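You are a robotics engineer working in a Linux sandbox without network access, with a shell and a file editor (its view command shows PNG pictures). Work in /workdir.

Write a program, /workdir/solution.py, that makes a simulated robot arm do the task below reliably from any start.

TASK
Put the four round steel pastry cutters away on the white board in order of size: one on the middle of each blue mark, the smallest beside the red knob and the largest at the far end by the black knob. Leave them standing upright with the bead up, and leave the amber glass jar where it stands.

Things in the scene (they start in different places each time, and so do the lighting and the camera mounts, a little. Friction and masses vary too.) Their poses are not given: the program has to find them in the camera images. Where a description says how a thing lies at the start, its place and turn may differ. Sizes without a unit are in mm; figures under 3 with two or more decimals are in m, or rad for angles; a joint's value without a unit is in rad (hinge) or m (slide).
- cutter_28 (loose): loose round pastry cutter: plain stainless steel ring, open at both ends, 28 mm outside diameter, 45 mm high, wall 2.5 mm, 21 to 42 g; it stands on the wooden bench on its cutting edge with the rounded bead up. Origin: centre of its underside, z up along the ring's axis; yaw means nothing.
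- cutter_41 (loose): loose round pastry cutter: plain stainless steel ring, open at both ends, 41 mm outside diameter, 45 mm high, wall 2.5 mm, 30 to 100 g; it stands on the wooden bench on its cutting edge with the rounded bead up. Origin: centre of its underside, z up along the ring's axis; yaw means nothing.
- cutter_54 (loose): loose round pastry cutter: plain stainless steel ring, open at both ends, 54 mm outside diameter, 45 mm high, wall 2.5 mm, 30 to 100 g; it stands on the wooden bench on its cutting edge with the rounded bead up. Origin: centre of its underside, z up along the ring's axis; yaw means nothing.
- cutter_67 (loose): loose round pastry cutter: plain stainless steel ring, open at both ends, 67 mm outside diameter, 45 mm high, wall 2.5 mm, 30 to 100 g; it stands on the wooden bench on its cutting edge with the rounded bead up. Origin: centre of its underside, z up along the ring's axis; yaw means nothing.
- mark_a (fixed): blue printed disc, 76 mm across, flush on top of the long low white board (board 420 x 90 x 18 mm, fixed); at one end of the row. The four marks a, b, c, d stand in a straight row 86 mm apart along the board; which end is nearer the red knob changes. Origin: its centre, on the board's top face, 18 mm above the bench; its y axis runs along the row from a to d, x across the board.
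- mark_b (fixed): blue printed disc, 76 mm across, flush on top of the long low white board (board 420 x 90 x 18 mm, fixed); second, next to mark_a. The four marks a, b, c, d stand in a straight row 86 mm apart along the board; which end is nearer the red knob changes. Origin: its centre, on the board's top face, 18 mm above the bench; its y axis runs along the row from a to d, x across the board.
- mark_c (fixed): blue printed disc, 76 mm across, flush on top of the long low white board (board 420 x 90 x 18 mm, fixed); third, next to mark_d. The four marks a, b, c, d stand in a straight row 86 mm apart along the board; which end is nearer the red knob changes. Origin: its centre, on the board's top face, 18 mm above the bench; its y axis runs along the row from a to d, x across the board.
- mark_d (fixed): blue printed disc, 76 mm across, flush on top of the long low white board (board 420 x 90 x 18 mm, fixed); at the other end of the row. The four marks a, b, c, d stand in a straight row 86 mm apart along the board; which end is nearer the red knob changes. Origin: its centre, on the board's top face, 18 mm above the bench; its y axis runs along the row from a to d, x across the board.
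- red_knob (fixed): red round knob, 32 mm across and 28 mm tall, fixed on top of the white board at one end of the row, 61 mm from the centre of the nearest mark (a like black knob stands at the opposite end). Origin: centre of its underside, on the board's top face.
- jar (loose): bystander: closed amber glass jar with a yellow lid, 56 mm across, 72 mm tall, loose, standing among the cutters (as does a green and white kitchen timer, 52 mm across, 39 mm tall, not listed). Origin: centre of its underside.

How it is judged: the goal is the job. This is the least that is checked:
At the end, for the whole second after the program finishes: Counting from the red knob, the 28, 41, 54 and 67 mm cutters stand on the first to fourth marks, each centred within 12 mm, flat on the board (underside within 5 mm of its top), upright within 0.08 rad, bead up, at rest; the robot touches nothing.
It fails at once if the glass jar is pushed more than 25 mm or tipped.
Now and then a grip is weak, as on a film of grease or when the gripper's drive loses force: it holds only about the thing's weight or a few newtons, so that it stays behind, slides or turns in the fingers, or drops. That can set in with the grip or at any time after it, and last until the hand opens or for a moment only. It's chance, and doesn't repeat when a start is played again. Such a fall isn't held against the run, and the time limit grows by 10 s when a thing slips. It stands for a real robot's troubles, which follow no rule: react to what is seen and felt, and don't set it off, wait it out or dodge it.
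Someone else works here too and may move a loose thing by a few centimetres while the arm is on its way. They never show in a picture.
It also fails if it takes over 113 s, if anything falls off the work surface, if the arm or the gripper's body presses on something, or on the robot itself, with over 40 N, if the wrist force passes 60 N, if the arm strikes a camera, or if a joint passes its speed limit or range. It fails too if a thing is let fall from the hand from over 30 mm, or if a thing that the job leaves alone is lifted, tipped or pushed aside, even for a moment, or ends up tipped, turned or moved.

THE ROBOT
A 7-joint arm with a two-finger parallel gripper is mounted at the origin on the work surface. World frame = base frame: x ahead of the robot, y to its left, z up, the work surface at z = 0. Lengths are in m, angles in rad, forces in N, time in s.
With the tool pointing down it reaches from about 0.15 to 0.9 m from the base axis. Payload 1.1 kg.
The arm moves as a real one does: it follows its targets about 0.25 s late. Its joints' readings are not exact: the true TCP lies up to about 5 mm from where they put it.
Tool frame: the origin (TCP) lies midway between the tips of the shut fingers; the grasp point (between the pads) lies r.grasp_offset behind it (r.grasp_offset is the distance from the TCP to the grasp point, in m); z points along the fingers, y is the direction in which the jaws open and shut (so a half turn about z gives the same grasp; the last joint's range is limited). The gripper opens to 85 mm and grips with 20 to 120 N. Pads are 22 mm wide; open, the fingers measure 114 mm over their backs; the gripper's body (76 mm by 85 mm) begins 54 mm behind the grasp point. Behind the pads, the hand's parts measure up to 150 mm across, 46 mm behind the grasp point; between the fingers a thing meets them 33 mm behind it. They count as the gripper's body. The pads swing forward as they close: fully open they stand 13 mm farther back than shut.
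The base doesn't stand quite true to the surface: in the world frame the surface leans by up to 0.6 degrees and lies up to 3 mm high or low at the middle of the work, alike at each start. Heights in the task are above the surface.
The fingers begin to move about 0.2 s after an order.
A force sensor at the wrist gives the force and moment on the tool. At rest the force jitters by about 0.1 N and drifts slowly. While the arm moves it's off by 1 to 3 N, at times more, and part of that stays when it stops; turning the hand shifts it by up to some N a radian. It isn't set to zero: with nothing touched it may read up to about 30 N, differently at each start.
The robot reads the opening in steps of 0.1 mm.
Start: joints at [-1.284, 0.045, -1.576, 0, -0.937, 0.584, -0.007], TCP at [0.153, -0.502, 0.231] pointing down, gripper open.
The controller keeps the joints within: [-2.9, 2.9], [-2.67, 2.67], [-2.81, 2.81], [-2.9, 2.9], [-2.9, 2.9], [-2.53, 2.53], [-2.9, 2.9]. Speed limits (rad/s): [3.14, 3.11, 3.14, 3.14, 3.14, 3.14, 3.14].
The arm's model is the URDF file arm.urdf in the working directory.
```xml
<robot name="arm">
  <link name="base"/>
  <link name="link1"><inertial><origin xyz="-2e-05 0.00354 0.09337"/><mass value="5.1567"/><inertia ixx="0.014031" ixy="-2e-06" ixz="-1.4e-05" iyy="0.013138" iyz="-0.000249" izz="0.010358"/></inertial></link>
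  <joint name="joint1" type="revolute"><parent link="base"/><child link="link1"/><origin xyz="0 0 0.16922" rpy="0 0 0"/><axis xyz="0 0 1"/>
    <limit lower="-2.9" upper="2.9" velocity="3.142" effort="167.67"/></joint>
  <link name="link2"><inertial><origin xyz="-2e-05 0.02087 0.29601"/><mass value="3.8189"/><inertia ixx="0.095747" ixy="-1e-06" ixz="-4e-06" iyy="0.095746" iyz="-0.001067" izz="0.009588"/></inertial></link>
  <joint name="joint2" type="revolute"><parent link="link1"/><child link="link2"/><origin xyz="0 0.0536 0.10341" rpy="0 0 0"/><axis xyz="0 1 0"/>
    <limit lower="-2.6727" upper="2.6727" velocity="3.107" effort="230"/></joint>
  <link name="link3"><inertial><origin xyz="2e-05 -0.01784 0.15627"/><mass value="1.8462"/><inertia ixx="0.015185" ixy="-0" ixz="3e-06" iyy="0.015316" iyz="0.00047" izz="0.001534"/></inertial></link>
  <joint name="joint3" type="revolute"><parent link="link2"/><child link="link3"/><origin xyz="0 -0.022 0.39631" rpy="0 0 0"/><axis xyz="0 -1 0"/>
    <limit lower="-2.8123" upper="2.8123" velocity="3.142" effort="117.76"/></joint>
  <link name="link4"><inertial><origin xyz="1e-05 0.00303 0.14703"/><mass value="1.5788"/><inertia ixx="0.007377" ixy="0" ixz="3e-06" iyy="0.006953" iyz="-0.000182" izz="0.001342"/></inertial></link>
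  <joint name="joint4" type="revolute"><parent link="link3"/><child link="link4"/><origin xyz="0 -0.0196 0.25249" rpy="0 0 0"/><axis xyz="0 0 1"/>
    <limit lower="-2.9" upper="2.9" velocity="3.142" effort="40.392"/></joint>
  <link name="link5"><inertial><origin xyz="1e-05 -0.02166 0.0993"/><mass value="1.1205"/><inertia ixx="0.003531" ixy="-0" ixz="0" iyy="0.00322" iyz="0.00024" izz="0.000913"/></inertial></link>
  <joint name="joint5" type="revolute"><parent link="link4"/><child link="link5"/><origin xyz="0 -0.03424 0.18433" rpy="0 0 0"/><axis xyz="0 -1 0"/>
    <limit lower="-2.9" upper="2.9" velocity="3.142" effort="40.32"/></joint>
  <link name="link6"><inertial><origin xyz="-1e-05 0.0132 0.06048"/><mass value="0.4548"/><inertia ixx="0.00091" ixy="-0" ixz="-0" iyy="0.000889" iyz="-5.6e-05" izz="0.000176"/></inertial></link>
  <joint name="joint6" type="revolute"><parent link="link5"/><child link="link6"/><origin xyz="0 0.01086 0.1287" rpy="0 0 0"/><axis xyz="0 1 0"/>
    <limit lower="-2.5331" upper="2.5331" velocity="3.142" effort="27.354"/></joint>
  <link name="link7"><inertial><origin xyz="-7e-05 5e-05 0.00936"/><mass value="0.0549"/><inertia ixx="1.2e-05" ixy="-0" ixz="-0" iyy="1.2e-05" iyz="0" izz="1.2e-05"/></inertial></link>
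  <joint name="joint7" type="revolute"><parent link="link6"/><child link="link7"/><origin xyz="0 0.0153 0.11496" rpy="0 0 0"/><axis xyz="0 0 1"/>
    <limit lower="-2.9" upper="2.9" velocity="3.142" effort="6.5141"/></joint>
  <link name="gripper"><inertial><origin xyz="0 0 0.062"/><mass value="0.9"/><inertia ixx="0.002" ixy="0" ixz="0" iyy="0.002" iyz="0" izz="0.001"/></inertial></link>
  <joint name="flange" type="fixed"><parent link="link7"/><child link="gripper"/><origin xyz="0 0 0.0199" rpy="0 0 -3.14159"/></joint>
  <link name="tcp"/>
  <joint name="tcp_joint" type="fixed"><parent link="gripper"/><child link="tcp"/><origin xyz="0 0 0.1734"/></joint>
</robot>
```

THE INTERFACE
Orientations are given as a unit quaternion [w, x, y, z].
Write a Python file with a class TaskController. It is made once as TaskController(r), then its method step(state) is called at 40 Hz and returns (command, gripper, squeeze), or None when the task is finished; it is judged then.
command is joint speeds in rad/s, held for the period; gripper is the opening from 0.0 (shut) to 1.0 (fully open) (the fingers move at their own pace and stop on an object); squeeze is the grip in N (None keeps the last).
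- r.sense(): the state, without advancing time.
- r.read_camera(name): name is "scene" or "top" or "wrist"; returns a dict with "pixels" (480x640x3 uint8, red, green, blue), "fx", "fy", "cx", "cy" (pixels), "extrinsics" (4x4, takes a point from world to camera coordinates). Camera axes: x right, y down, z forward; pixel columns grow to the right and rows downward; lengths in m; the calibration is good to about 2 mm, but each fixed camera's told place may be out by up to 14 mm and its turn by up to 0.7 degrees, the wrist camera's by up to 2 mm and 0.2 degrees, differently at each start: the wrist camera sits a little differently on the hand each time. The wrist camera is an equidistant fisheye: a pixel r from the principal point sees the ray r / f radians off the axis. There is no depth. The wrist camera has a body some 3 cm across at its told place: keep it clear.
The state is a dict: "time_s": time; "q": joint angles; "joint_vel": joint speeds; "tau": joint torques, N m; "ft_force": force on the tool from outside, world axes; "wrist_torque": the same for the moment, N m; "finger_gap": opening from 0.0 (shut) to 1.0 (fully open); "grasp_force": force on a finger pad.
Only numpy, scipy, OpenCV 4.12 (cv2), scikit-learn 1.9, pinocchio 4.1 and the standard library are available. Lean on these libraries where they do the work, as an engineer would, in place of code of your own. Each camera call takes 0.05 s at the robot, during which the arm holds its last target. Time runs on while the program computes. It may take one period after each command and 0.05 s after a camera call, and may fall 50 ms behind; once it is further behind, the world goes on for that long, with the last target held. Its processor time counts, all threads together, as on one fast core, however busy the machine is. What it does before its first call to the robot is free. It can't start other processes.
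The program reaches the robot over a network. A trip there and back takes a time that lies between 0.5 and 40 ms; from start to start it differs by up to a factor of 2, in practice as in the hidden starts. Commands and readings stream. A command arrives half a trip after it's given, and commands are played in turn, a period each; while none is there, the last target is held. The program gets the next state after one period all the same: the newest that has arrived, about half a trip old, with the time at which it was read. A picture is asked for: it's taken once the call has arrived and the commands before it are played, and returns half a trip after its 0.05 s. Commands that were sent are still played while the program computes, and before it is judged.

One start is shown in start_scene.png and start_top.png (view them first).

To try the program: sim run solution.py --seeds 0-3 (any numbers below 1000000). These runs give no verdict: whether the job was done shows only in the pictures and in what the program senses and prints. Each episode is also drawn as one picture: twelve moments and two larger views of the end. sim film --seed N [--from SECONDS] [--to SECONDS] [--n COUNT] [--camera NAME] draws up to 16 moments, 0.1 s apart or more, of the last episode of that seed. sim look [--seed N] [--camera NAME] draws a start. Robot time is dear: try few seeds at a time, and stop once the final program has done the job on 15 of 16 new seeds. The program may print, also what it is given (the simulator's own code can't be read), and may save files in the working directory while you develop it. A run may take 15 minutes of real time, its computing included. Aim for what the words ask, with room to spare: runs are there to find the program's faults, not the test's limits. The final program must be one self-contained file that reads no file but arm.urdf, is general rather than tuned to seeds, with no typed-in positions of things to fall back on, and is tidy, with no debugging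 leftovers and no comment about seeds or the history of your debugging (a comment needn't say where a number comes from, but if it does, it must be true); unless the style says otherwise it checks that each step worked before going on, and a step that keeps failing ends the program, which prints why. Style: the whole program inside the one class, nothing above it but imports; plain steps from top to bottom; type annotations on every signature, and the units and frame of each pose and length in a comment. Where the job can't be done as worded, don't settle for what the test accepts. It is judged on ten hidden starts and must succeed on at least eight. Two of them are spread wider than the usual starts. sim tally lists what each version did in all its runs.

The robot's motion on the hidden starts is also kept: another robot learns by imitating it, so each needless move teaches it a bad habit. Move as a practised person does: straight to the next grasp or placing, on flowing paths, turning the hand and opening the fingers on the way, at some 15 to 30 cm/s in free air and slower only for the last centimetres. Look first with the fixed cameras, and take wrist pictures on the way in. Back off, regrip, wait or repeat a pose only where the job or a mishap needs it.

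View /workdir/start_scene.png

View /workdir/start_top.png

```bash
cd /workdir; ls -la; sim --help; sim run --help; sim look --help; sim film --help; nproc; python -V
```

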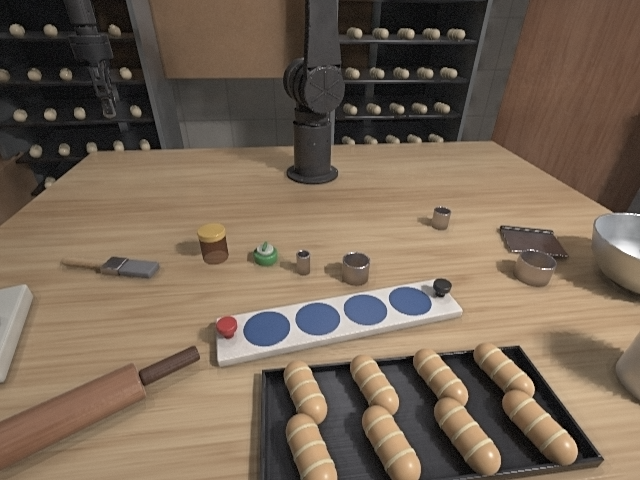

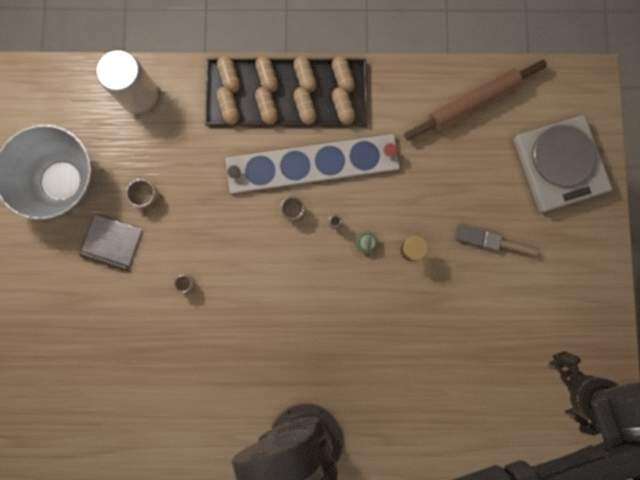

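```text
total 792
drwxr-xr-x  3 agent agent   4096 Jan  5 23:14 .
drwxr-xr-x 23 root  root    4096 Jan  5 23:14 ..
-rw-r--r--  1 agent agent   3468 Jan  1  1970 arm.urdf
drwxr-xr-x  2 agent agent   4096 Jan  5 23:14 pics
-rw-r--r--  1 agent agent 428578 Jan  1  1970 start_scene.png
-rw-r--r--  1 agent agent 363024 Jan  1  1970 start_top.png
usage: sim [-h] {run,look,film,tally} ...

positional arguments:
  {run,look,film,tally}

options:
  -h, --help            show this help message and exit
usage: sim run [-h] [--seeds SEEDS] [--film] program

positional arguments:
  program

options:
  -h, --help     show this help message and exit
  --seeds SEEDS
  --film
usage: sim look [-h] [--seed SEED] [--camera CAMERA]

options:
  -h, --help       show this help message and exit
  --seed SEED
  --camera CAMERA
usage: sim film [-h] [--seed SEED] [--from START] [--to STOP] [--n N]
                [--camera CAMERA]

options:
  -h, --help       show this help message and exit
  --seed SEED
  --from START
  --to STOP
  --n N
  --camera CAMERA
4
Python 3.13.15
```

```bash
cd /workdir; for s in 1 2 3; do time sim look --seed $s; done; sim look --seed 1 --camera wrist; sim look --seed 1 --camera top; ls -la pics; sim tally
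```

```text
picture: /workdir/pics/look_1.png
picture: /workdir/pics/look_2.png
picture: /workdir/pics/look_3.png
picture: /workdir/pics/look_4.png
picture: /workdir/pics/look_5.png
total 2052
drwxr-xr-x 2 agent agent   4096 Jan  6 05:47 .
drwxr-xr-x 3 agent agent   4096 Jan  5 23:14 ..
-rw-r--r-- 1 agent agent 422738 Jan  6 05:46 look_1.png
-rw-r--r-- 1 agent agent 421285 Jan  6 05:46 look_2.png
-rw-r--r-- 1 agent agent 424985 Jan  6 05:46 look_3.png
-rw-r--r-- 1 agent agent 448556 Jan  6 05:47 look_4.png
-rw-r--r-- 1 agent agent 367946 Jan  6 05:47 look_5.png
no runs yet

real	0m1.883s
user	0m0.017s
sys	0m0.008s

real	0m1.780s
user	0m0.017s
sys	0m0.008s

real	0m1.931s
user	0m0.020s
sys	0m0.004s
```

View /workdir/pics/look_1.png

View /workdir/pics/look_2.png

View /workdir/pics/look_4.png

View /workdir/pics/look_5.png

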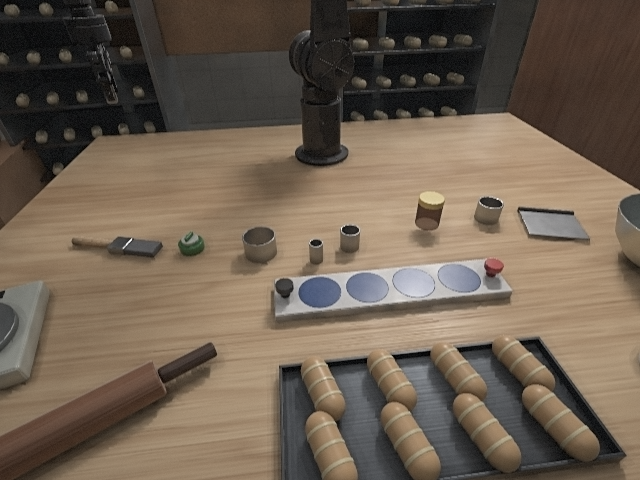

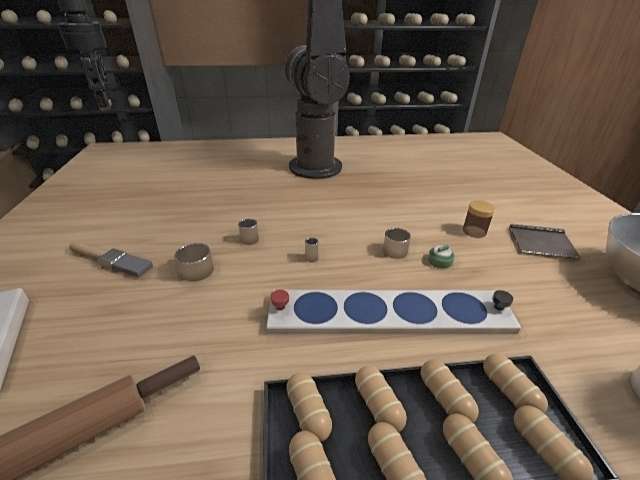

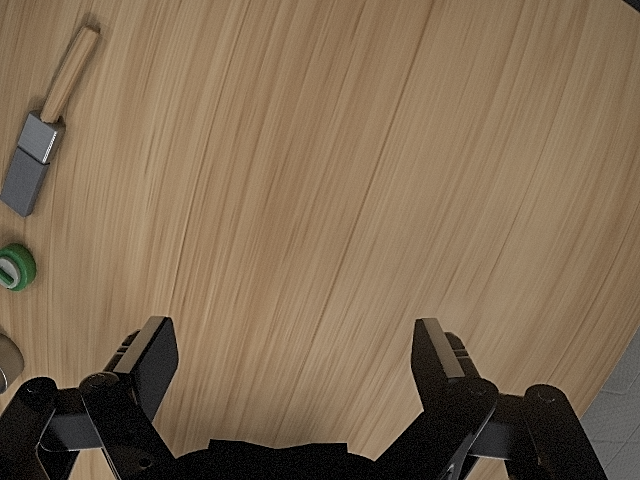

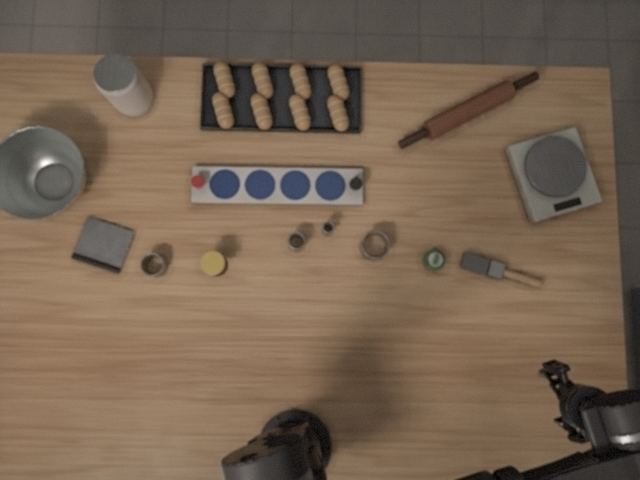

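```bash
cd /workdir; mkdir -p dev data; cat > dev/probe.py <<'E'
import numpy as np, pickle, time, os
class TaskController:
    def __init__(self, r):
        self.r=r
    def step(self, s):
        d={n:self.r.read_camera(n) for n in ("top","scene","wrist")}
        d['s']=s; d['go']=self.r.grasp_offset
        h=int(abs(d['top']['extrinsics'][0][3])*1e9)%1000000
        pickle.dump(d,open(f'data/start_{h}.pkl','wb'))
        print('id',h, os.getcwd())
        return None
E
time sim run dev/probe.py --seeds 0-3; ls data
```

```text
seed 0: ran (1.46 s)
  peaks (forces smoothed over 0.04 s; joint_speed as a share of its limit): {'wrist_N': 0.04, 'joint_speed': 0.0}
  printed:
    id 781323 /workdir
seed 1: ran (1.46 s)
  peaks (forces smoothed over 0.04 s; joint_speed as a share of its limit): {'wrist_N': 0.04, 'joint_speed': 0.0}
  printed:
    id 220768 /workdir
seed 2: ran (1.46 s)
  peaks (forces smoothed over 0.04 s; joint_speed as a share of its limit): {'wrist_N': 0.04, 'joint_speed': 0.0}
  printed:
    id 79183 /workdir
seed 3: ran (1.46 s)
  peaks (forces smoothed over 0.04 s; joint_speed as a share of its limit): {'wrist_N': 0.04, 'joint_speed': 0.0}
  printed:
    id 926438 /workdir
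4 run
start_220768.pkl
start_781323.pkl
start_79183.pkl
start_926438.pkl

real	0m5.089s
user	0m0.029s
sys	0m0.013s
```

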